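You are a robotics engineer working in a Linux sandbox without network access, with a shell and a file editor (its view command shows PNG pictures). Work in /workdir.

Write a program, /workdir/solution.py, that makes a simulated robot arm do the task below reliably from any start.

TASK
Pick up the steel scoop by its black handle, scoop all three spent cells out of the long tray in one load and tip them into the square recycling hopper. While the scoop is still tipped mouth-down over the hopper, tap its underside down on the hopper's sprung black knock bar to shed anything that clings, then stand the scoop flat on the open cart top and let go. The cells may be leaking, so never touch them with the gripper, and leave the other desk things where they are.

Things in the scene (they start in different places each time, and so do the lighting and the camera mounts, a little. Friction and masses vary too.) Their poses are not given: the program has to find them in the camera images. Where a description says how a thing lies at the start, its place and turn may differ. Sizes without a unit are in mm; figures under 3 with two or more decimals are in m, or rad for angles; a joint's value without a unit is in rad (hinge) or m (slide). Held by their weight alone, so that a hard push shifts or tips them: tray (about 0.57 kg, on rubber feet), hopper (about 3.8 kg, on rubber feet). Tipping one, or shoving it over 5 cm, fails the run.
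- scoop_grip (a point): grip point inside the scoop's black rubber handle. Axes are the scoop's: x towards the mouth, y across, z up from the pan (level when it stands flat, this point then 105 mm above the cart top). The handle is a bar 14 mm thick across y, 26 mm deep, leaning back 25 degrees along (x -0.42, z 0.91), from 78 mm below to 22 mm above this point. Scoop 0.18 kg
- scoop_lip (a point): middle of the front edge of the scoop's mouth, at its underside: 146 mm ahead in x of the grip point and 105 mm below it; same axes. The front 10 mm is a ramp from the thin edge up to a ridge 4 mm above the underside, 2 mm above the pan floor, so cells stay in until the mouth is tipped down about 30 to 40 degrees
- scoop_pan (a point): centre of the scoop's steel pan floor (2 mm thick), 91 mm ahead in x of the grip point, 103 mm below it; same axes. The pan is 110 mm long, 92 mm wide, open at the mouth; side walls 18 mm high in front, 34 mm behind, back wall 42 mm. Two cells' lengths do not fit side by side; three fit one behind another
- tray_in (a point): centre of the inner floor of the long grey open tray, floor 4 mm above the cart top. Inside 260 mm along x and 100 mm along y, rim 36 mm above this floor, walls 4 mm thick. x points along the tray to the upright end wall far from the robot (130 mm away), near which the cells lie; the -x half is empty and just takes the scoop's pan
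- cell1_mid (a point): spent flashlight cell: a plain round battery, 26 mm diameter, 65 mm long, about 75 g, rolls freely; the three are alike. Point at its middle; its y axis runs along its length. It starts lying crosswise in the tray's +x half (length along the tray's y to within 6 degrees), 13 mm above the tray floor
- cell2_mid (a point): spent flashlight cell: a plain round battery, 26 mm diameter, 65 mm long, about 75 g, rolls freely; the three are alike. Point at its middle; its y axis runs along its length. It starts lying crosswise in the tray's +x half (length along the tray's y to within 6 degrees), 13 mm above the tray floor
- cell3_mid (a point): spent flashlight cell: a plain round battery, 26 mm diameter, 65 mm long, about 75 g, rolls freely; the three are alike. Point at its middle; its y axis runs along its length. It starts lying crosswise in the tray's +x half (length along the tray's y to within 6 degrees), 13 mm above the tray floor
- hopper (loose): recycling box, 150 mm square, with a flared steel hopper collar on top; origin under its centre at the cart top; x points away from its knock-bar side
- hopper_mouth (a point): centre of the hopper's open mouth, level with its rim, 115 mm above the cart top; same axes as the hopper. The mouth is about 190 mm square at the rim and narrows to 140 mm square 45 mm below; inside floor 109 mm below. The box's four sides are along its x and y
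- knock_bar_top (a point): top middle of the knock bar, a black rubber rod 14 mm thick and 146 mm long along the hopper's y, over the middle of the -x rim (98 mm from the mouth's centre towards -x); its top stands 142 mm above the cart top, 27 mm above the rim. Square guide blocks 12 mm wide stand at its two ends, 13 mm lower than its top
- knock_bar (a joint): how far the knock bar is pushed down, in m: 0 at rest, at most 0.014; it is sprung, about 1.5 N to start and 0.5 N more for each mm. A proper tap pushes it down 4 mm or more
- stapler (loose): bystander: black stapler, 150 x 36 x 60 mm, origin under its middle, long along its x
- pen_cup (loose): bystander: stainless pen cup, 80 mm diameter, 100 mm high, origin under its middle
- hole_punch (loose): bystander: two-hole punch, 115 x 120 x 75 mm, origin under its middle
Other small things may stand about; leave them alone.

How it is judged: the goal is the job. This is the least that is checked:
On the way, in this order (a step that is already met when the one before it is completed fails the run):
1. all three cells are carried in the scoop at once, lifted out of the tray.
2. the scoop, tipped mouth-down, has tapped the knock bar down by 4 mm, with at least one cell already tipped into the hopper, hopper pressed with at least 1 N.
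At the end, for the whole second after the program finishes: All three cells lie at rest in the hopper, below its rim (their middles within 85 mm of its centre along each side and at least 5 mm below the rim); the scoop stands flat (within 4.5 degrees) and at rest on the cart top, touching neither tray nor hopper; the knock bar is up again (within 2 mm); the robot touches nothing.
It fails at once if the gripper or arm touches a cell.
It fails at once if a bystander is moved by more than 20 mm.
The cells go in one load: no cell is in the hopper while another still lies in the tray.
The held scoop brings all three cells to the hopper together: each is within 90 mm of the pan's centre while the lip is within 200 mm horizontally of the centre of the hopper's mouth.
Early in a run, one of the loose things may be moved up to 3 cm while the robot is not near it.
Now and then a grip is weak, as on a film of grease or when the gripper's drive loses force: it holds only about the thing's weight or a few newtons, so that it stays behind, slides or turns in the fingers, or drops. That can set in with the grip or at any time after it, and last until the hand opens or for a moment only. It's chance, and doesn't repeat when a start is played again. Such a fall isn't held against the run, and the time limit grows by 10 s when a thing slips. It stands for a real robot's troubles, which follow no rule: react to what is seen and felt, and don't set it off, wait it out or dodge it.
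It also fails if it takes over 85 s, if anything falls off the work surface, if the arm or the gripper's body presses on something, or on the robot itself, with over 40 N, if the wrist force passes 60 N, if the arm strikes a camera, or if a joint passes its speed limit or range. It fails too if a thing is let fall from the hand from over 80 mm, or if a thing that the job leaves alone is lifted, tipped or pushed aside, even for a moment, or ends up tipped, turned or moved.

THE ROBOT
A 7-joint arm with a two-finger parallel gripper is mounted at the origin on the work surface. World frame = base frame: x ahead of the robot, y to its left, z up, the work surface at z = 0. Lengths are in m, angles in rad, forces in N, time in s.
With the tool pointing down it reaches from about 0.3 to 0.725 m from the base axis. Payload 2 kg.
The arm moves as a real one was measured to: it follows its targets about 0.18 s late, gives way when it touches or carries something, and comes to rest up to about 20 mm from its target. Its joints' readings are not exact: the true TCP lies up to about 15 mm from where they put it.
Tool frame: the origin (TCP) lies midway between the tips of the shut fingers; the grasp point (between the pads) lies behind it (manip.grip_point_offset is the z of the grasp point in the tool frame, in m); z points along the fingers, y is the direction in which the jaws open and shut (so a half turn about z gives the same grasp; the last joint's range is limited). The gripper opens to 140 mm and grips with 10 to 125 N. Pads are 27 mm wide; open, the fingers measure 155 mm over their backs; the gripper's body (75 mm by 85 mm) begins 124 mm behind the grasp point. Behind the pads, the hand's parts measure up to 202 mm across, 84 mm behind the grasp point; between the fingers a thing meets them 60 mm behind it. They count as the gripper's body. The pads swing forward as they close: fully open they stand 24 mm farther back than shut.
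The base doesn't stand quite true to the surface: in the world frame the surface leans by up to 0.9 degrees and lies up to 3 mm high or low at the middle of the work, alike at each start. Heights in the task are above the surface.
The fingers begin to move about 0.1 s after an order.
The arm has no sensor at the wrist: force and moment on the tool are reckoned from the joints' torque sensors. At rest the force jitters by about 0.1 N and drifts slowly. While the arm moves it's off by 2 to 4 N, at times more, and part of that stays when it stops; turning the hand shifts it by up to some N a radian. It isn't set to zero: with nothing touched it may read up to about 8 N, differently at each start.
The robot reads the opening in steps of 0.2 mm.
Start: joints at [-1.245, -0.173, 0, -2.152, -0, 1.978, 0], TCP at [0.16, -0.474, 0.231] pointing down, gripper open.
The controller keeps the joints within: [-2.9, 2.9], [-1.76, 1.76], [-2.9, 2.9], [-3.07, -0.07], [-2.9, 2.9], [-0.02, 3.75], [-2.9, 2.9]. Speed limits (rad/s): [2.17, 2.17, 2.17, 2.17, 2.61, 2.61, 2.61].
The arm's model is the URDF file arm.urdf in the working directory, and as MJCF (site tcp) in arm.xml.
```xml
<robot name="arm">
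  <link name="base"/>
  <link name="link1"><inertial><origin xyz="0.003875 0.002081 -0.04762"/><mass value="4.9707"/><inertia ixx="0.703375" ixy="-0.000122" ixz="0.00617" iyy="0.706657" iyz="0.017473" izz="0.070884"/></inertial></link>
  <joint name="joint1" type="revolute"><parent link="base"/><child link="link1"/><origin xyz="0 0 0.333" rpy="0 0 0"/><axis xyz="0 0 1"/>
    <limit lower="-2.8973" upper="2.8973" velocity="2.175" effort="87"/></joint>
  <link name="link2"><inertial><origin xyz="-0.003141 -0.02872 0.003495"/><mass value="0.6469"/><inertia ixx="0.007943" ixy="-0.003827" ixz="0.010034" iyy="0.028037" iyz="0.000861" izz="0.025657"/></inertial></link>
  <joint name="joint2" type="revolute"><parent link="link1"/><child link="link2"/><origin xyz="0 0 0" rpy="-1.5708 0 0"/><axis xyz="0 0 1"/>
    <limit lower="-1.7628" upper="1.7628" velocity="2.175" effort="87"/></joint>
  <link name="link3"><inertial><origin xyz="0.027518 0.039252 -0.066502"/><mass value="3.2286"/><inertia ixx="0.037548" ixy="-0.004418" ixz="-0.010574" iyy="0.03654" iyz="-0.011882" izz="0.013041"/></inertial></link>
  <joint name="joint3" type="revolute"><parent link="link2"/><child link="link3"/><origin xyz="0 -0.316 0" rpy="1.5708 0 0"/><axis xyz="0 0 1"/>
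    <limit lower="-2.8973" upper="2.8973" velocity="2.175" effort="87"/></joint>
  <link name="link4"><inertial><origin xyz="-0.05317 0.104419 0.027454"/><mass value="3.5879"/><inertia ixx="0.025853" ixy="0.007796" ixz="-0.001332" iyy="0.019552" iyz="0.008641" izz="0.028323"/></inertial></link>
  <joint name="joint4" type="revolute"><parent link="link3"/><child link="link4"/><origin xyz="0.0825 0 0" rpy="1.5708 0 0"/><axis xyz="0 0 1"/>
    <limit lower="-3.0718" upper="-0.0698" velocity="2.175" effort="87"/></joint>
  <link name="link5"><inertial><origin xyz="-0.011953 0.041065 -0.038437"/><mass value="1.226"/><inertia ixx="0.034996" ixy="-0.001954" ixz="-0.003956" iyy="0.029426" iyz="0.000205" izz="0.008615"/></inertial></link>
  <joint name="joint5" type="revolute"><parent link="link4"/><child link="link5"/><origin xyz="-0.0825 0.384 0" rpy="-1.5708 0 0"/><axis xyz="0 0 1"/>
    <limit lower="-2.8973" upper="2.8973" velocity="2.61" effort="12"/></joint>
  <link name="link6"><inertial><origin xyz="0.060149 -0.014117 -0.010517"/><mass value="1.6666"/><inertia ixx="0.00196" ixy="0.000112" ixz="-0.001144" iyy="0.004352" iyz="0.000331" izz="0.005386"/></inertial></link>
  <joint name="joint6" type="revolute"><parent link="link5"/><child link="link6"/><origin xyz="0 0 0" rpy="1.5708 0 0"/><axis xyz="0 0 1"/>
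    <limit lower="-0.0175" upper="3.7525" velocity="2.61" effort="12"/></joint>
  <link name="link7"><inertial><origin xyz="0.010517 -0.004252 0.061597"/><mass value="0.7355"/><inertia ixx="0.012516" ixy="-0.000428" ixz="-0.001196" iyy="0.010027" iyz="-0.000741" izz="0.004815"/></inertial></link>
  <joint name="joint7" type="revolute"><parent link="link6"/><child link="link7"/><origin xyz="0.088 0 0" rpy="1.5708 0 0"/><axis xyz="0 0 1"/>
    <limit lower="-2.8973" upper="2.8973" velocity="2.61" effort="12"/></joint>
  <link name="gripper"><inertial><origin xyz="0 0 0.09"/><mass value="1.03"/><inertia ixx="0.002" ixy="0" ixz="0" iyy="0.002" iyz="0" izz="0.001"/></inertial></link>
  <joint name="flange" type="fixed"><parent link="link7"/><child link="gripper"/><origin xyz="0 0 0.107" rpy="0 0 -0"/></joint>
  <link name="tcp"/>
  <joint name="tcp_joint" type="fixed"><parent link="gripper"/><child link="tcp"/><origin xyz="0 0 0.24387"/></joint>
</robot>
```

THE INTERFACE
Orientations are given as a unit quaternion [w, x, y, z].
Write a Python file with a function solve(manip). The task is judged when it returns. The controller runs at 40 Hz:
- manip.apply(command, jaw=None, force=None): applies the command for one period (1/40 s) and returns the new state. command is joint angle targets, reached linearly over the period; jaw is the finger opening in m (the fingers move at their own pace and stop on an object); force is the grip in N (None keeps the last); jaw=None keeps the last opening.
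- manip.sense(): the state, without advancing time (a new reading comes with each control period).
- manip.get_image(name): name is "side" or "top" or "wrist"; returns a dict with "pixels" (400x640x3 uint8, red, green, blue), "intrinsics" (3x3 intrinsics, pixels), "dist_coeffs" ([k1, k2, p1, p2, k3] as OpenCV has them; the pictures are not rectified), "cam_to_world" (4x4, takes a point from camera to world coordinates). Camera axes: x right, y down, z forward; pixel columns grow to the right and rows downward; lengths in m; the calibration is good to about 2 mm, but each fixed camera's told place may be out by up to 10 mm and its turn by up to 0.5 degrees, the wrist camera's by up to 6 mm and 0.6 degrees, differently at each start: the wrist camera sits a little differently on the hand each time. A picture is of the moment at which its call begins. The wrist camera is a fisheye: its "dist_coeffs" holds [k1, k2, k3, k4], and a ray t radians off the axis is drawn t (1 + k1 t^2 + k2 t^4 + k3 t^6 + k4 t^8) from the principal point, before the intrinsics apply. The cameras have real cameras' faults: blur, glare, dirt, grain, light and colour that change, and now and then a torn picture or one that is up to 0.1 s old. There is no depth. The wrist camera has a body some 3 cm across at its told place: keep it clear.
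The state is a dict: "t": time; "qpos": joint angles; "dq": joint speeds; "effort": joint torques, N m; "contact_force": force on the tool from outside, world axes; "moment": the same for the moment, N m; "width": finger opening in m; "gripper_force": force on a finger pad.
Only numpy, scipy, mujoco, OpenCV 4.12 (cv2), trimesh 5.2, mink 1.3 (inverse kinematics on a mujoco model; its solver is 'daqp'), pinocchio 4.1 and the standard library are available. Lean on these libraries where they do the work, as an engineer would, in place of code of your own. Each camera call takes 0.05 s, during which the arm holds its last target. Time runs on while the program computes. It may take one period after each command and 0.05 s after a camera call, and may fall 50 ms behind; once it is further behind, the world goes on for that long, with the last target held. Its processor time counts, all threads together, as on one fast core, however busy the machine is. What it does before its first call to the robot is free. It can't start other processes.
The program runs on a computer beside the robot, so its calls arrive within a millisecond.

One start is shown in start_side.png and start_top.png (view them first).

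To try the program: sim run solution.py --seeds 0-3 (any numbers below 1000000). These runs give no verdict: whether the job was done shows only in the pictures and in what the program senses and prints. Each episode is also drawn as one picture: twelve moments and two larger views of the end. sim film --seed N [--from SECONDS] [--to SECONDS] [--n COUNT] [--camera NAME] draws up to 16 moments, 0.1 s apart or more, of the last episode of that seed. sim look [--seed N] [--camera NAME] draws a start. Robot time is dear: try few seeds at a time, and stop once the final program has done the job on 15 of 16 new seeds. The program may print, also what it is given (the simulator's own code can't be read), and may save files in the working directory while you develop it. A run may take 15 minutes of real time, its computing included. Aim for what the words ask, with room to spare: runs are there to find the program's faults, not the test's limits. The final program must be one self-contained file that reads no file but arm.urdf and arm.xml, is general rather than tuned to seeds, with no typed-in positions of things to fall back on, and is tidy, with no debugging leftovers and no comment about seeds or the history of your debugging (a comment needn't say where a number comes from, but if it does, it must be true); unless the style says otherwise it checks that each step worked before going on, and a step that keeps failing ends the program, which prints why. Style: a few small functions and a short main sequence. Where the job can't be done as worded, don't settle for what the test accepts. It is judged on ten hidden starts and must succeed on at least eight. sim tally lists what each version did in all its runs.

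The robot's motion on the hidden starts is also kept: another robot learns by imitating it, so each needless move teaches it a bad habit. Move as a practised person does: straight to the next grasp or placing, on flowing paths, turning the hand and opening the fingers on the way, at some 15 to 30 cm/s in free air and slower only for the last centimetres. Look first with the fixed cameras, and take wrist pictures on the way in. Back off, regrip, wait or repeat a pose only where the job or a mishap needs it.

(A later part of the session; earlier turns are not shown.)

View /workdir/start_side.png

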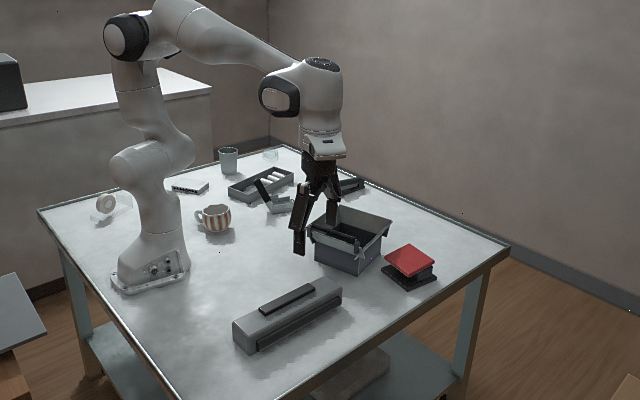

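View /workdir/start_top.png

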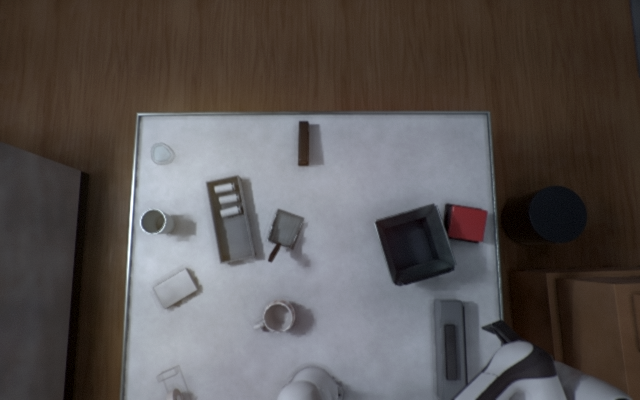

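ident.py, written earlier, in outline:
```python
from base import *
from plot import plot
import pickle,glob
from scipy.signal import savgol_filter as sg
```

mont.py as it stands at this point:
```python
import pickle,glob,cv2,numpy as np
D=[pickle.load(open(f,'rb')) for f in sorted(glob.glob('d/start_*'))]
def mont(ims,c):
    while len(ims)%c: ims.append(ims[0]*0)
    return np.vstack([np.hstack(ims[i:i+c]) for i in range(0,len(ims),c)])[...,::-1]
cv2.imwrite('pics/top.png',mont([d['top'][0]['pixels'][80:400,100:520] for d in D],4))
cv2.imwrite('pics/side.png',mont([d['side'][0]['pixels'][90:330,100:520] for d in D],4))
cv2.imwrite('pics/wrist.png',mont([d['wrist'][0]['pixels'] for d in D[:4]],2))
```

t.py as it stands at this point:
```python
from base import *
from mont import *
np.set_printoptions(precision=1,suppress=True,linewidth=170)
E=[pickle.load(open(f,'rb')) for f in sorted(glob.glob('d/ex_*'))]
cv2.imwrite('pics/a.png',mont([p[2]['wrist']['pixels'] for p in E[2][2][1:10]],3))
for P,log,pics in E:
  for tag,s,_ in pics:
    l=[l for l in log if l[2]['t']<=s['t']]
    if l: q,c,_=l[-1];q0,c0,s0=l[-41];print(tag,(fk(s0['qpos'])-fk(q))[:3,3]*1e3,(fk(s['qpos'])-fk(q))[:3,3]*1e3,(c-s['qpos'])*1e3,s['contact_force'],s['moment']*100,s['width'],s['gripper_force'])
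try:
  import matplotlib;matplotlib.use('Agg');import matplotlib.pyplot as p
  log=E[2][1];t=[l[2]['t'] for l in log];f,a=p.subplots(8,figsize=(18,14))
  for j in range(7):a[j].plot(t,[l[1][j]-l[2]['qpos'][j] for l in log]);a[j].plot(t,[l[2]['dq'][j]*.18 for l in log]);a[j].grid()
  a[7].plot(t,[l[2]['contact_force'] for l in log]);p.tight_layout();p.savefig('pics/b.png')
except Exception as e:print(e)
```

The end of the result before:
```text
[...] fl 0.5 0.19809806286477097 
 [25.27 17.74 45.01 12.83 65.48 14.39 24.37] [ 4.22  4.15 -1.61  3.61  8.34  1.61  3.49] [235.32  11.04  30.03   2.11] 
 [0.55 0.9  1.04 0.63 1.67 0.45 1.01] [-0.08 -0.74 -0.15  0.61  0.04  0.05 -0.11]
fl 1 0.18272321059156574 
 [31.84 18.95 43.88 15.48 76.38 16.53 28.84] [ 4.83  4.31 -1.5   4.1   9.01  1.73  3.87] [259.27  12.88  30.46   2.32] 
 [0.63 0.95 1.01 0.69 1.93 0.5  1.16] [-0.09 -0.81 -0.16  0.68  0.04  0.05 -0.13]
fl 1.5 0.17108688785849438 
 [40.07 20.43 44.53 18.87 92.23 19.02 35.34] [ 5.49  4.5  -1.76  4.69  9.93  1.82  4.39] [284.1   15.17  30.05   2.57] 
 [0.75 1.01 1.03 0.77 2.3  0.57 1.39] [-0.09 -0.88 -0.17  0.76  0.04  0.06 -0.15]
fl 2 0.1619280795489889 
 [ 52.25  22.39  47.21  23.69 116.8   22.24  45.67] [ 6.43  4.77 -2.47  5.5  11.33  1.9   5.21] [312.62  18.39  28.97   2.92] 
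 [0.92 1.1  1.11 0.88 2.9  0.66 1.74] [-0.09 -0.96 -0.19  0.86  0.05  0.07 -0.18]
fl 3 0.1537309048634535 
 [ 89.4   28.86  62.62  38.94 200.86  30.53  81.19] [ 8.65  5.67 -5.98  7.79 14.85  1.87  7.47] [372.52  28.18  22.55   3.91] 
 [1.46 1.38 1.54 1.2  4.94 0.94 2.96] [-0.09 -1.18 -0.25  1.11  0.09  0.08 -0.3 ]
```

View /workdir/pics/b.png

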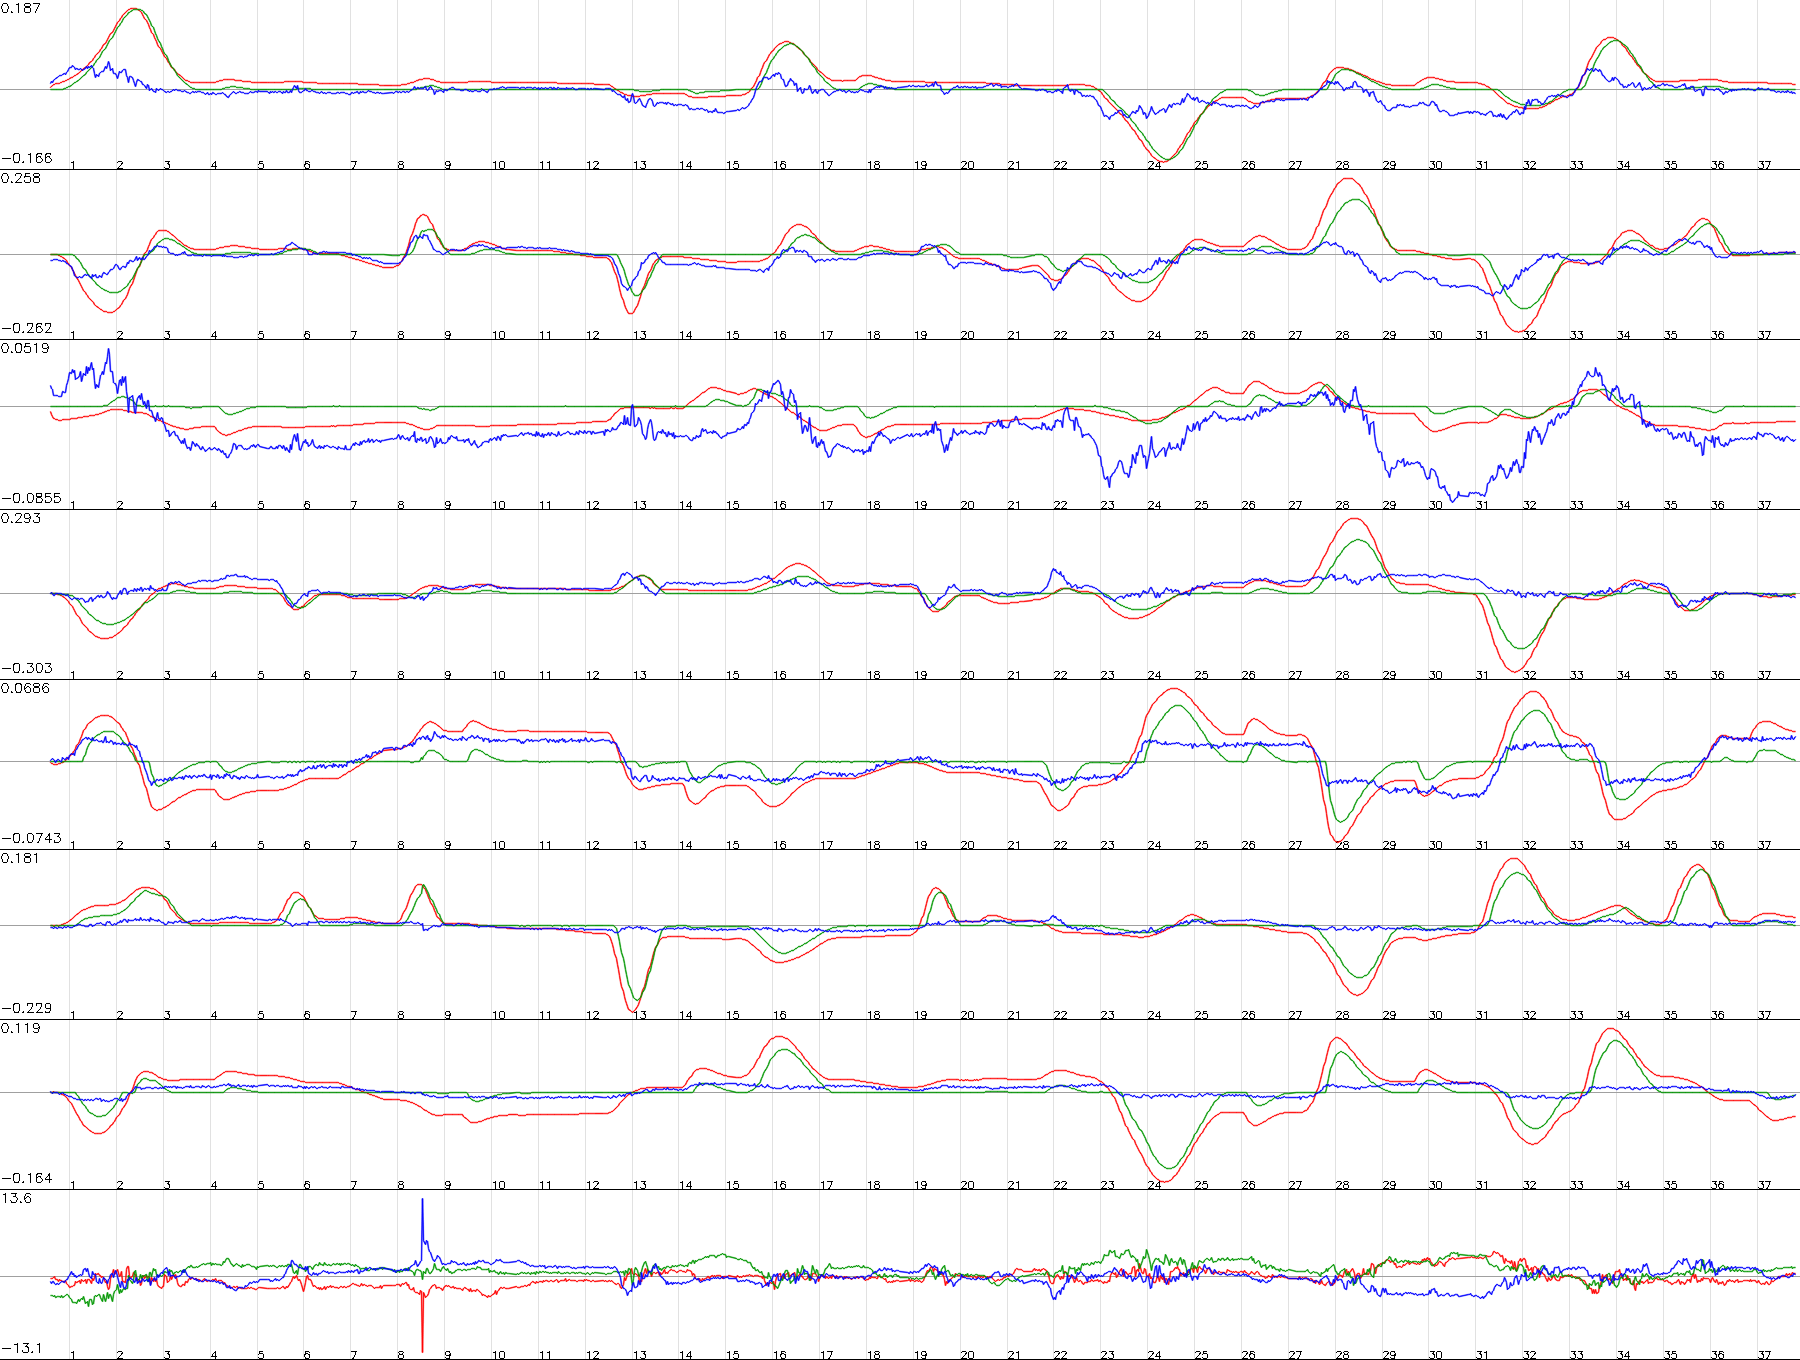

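```bash
cd /workdir; cat > t.py <<'E'
from ident import *
from mont import mont
cv2.imwrite('pics/a.png',mont([E[0][2][0][2]['top']['pixels'],E[0][2][1][2]['top']['pixels'],E[0][2][1][2]['wrist']['pixels']]+[p[2]['wrist']['pixels'] for p in E[1][2][1:10]],3))
Kq=np.diag([40,30,50,25,35,25,10.]);Dq=np.diag([4,6,5,5,3,2,1.]);Kx=np.diag([400]*3+[15.]*3);Dx=np.diag([37]*3+[2.]*3)
K=Kq+Jf.transpose(0,2,1)@Kx@Jf;Dm=Dq+Jf.transpose(0,2,1)@Dx@Jf
for dl in (0,.5,1.5,2,1):
    cc=np.array([np.interp(np.arange(len(c))-dl,np.arange(len(c)),c[:,j]) for j in range(7)]).T
    r=np.einsum('nij,nj->ni',K,cc-q)-np.einsum('nij,nj->ni',Dm,dq)-I
    for k in range(3):
      o=[]
      for j in range(7):
        s=np.where(abs(dq[k*n:(k+1)*n-5,j])>.02)[0]+k*n;A=np.c_[np.sign(dq[s,j]),dq[s,j],s*0+1,dd[s,j]];x=np.linalg.lstsq(A,r[s,j],rcond=None)[0];o.append([*x,np.std(A@x-r[s,j])])
      if k==1 or dl==1:print(dl,*np.array(o).T)
plot('pics/b.png',t[n:2*n],[np.c_[r[n:2*n,j],dq[n:2*n,j]] for j in range(7)])
E
python3 t.py
```

View /workdir/pics/b.png

View /workdir/pics/a.png

```text
0 [1.01 1.62 1.41 1.4  0.91 0.55 0.45] [ 6.81  2.45 19.29  2.49  2.1   1.17  0.63] [-0.26 -2.17 -0.14  1.75  0.01  0.29 -0.06] [ 1.15  0.87 -1.43  0.68  0.24  0.11  0.1 ] [0.56 0.82 1.57 0.87 0.14 0.28 0.15]
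0.5 [0.96 1.57 1.29 1.33 0.9  0.55 0.46] [ 5.6   1.94 14.82  2.12  1.71  0.98  0.52] [-0.26 -2.17 -0.19  1.75  0.01  0.29 -0.05] [ 0.9   0.71 -1.22  0.56  0.18  0.08  0.09] [0.45 0.75 1.26 0.77 0.13 0.25 0.12]
1.5 [0.87 1.46 1.04 1.19 0.89 0.53 0.48] [3.15 0.87 6.02 1.4  0.9  0.6  0.29] [-0.26 -2.16 -0.28  1.76  0.01  0.31 -0.05] [ 0.43  0.4  -0.75  0.33  0.08  0.02  0.06] [0.24 0.63 0.64 0.6  0.1  0.2  0.06]
2 [0.82 1.41 0.91 1.11 0.88 0.52 0.49] [1.92 0.32 1.71 1.03 0.49 0.4  0.17] [-0.27 -2.15 -0.33  1.76  0.01  0.31 -0.04] [ 0.21  0.25 -0.49  0.22  0.03 -0.    0.04] [0.16 0.59 0.34 0.54 0.09 0.19 0.04]
1 [0.78 1.43 0.88 1.23 0.86 0.65 0.56] [ 3.94  1.65 10.6   1.74  1.37  0.66  0.15] [-0.07 -1.23 -0.18  1.04 -0.    0.05 -0.09] [ 0.66  0.56 -0.3   0.4   0.17  0.08  0.04] [0.25 0.39 0.44 0.45 0.06 0.13 0.12]
1 [0.91 1.51 1.16 1.26 0.89 0.54 0.47] [ 4.38  1.42 10.34  1.76  1.31  0.79  0.4 ] [-0.26 -2.16 -0.23  1.76  0.01  0.3  -0.05] [ 0.65  0.55 -1.    0.44  0.13  0.05  0.07] [0.34 0.68 0.95 0.68 0.11 0.22 0.09]
1 [0.9  1.58 0.61 1.22 0.85 0.59 0.51] [ 3.78  1.12 14.05  1.96  1.43  0.74  0.25] [-0.16 -1.93 -0.27  1.81 -0.    0.31 -0.07] [ 0.59  0.53 -0.35  0.44  0.12  0.07  0.05] [0.3  0.62 0.59 0.71 0.12 0.26 0.14]
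```

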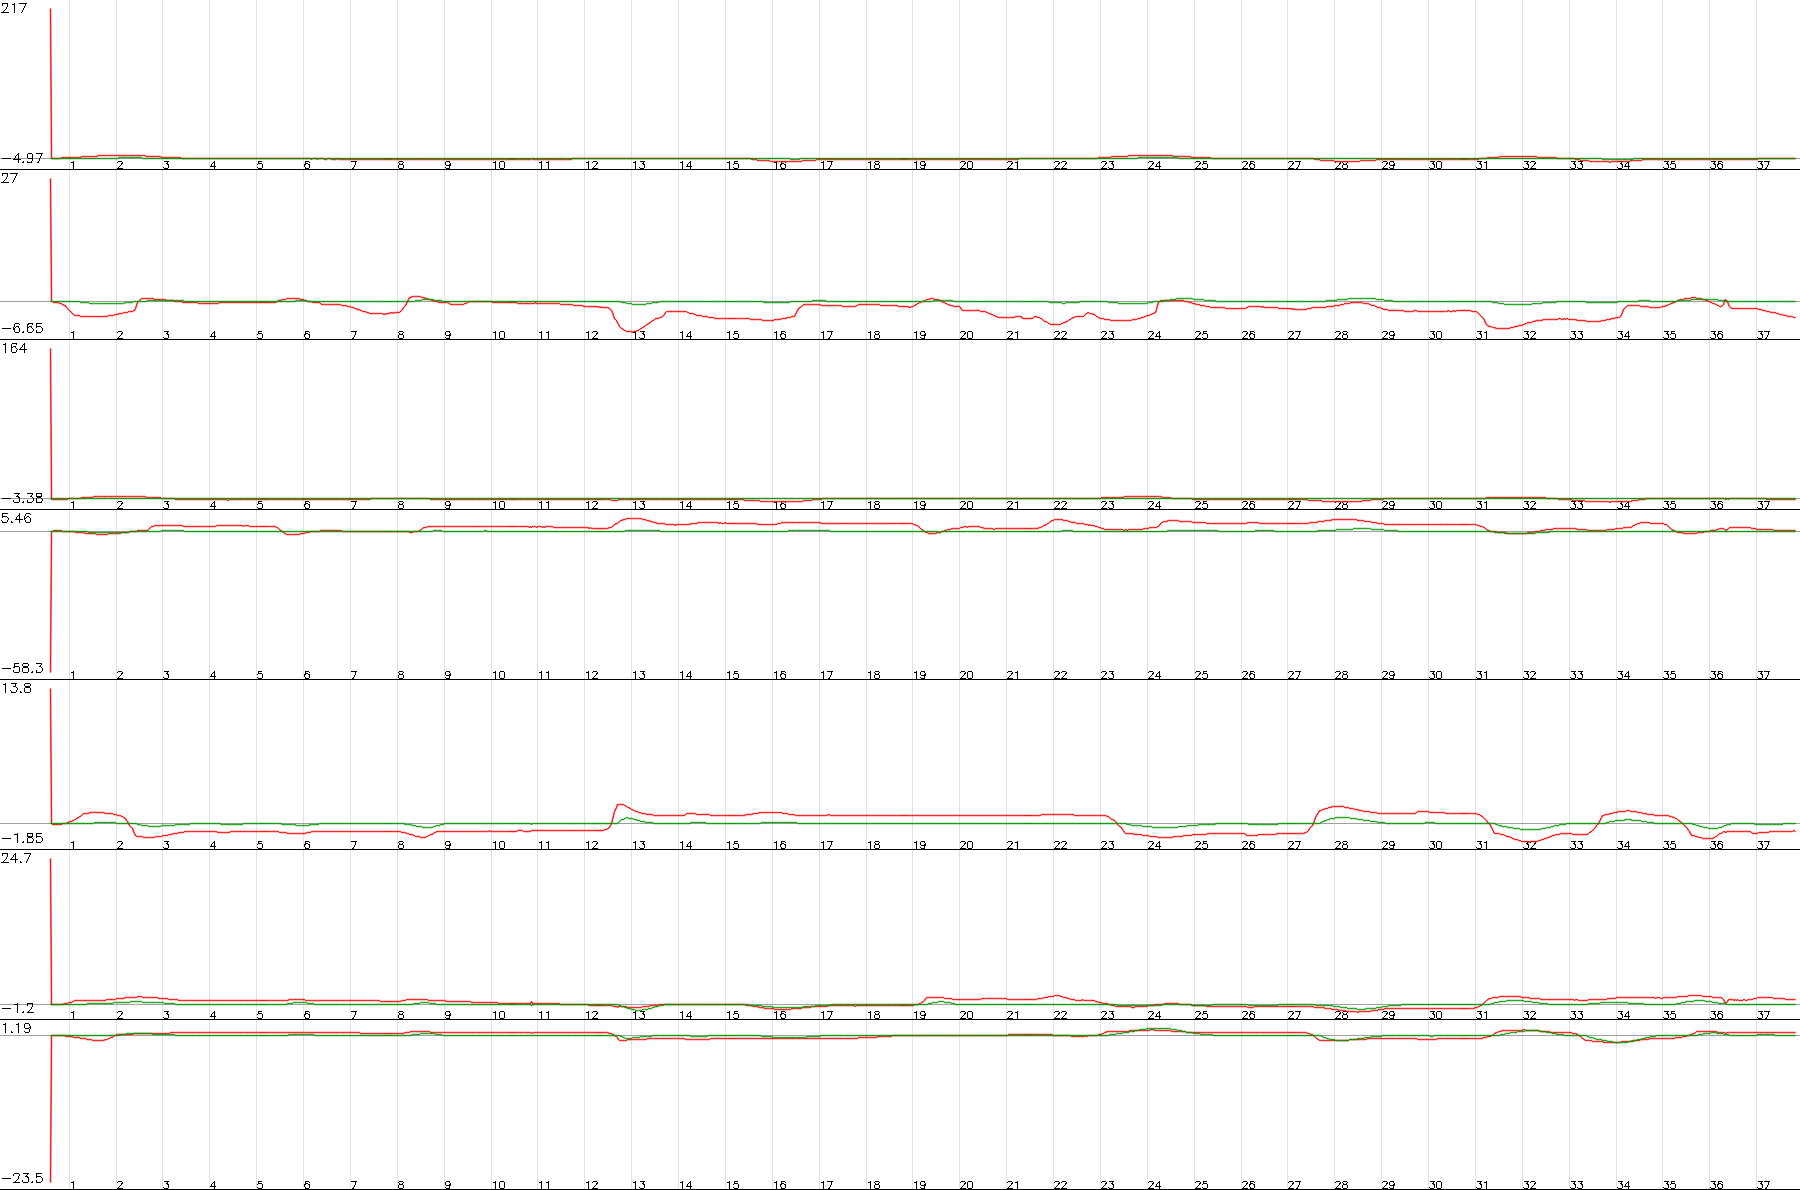

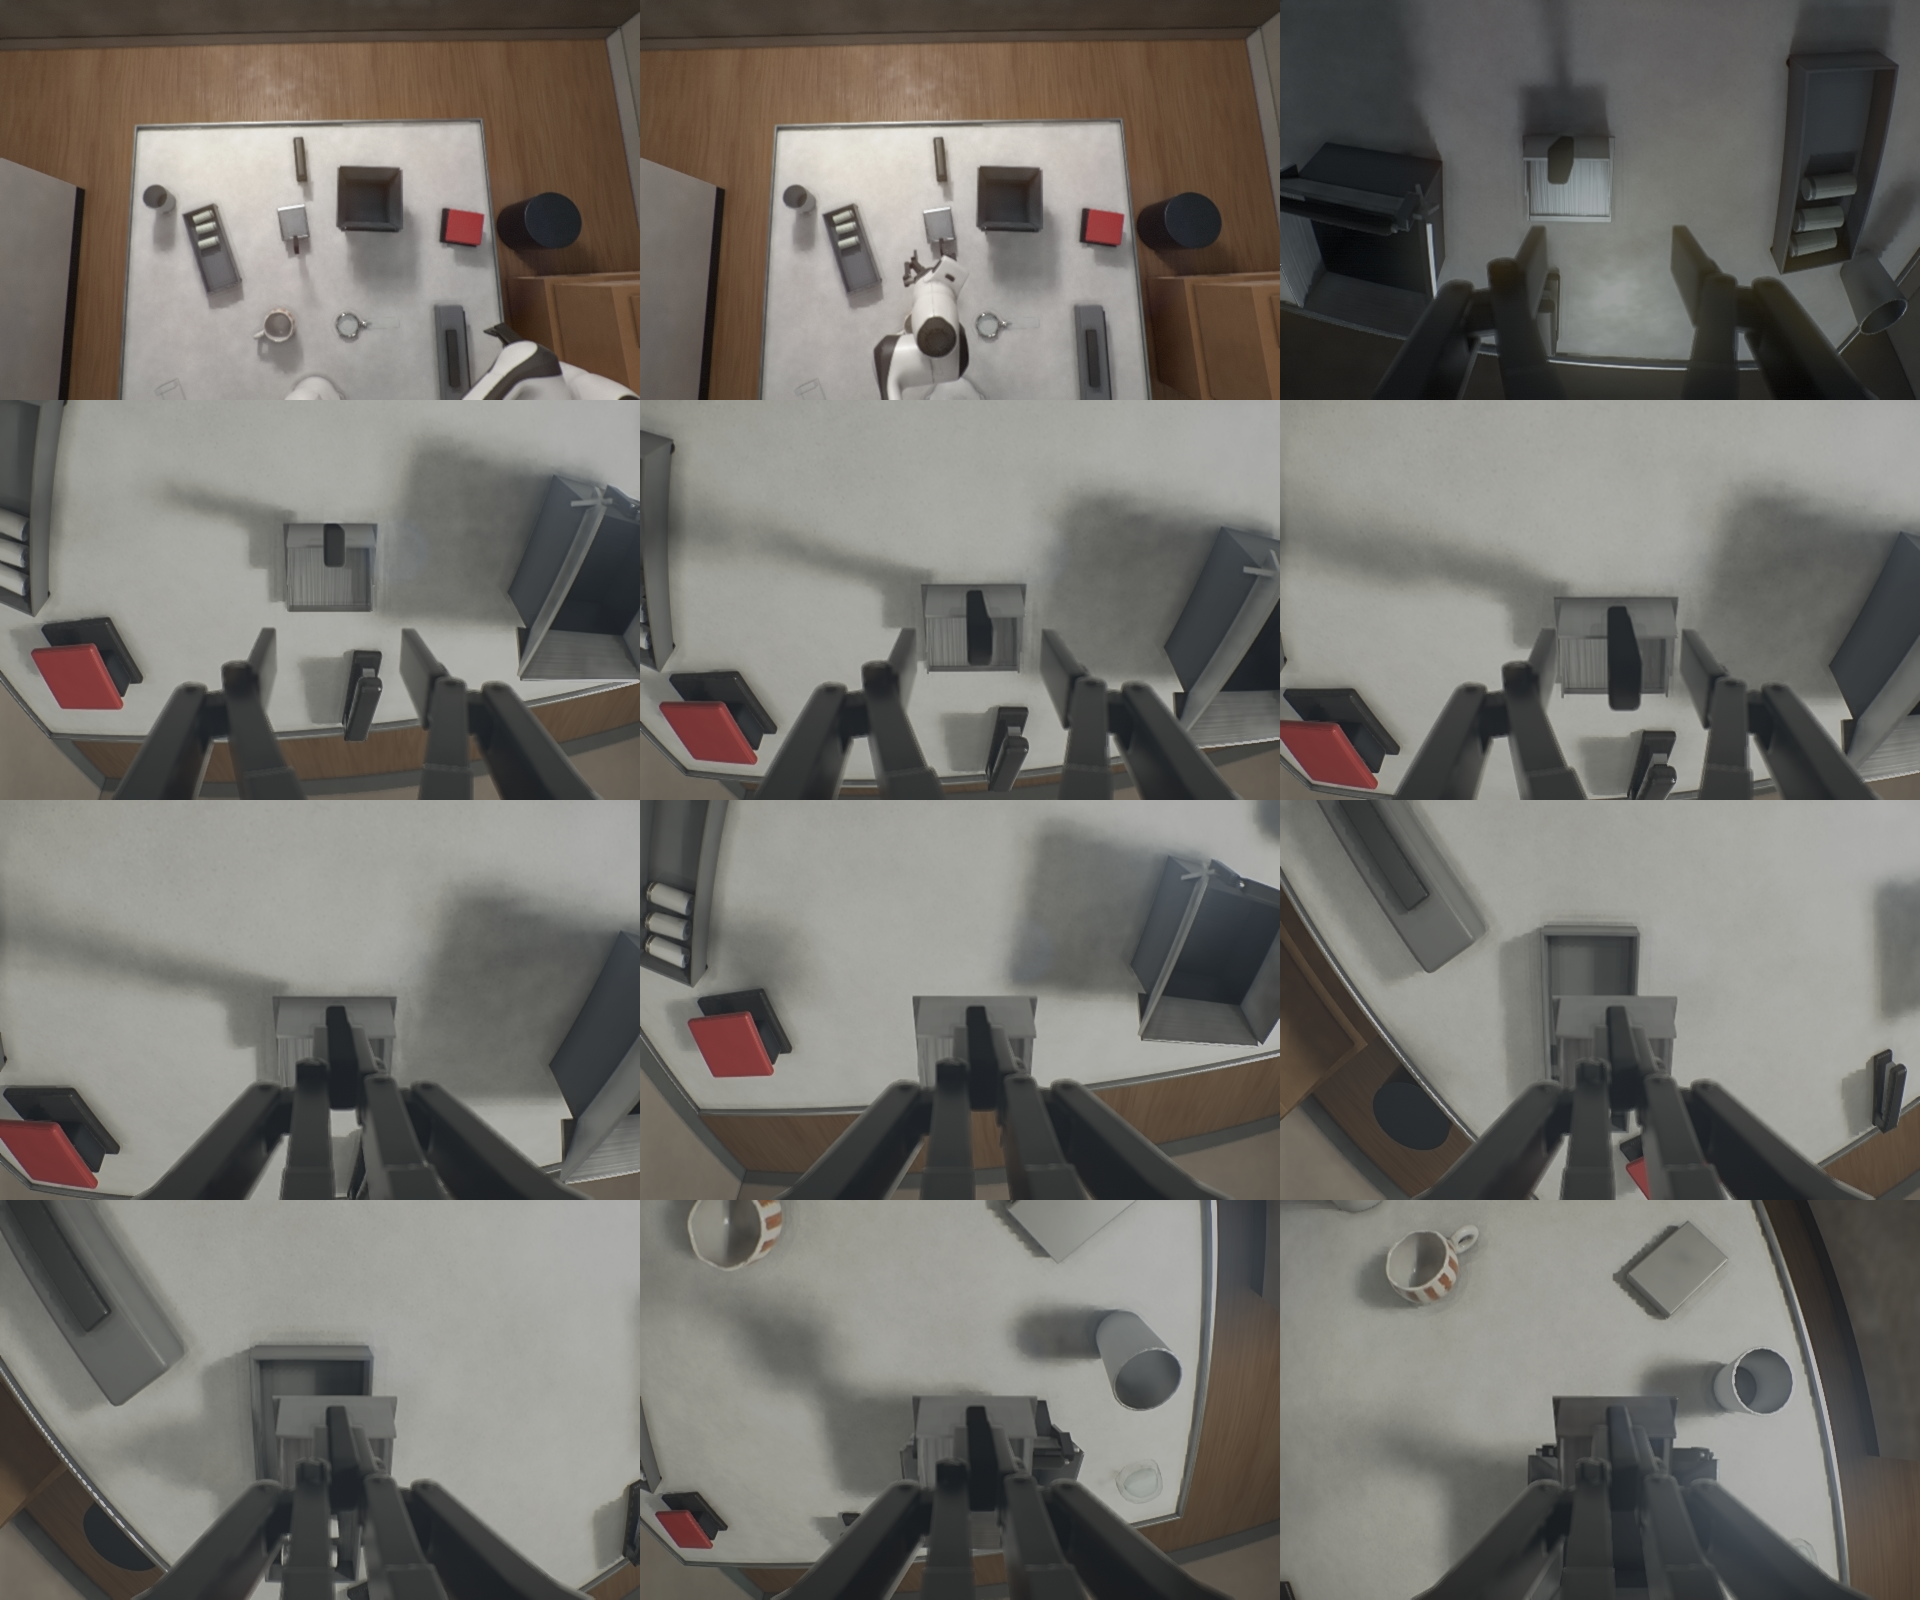

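```bash
cd /workdir; cat > t.py <<'E'
from mont import *
E=[pickle.load(open(f,'rb')) for f in sorted(glob.glob('d/ex_*'))]
def z(e,i,c,s=200,cam='wrist'):
    im=cv2.resize(cv2.getRectSubPix(E[e][2][i][2][cam]['pixels'],(s,s),c),(600,600),interpolation=cv2.INTER_CUBIC);return cv2.normalize(im,None,0,255,cv2.NORM_MINMAX)
cv2.imwrite('pics/a.png',mont([z(2,3,(350,255),160),z(1,2,(335,230),140),z(0,5,(320,130),160),z(2,5,(520,230),220),z(0,7,(320,230),200),z(0,9,(320,270),280)],3))
E
python3 t.py
```

View /workdir/pics/a.png

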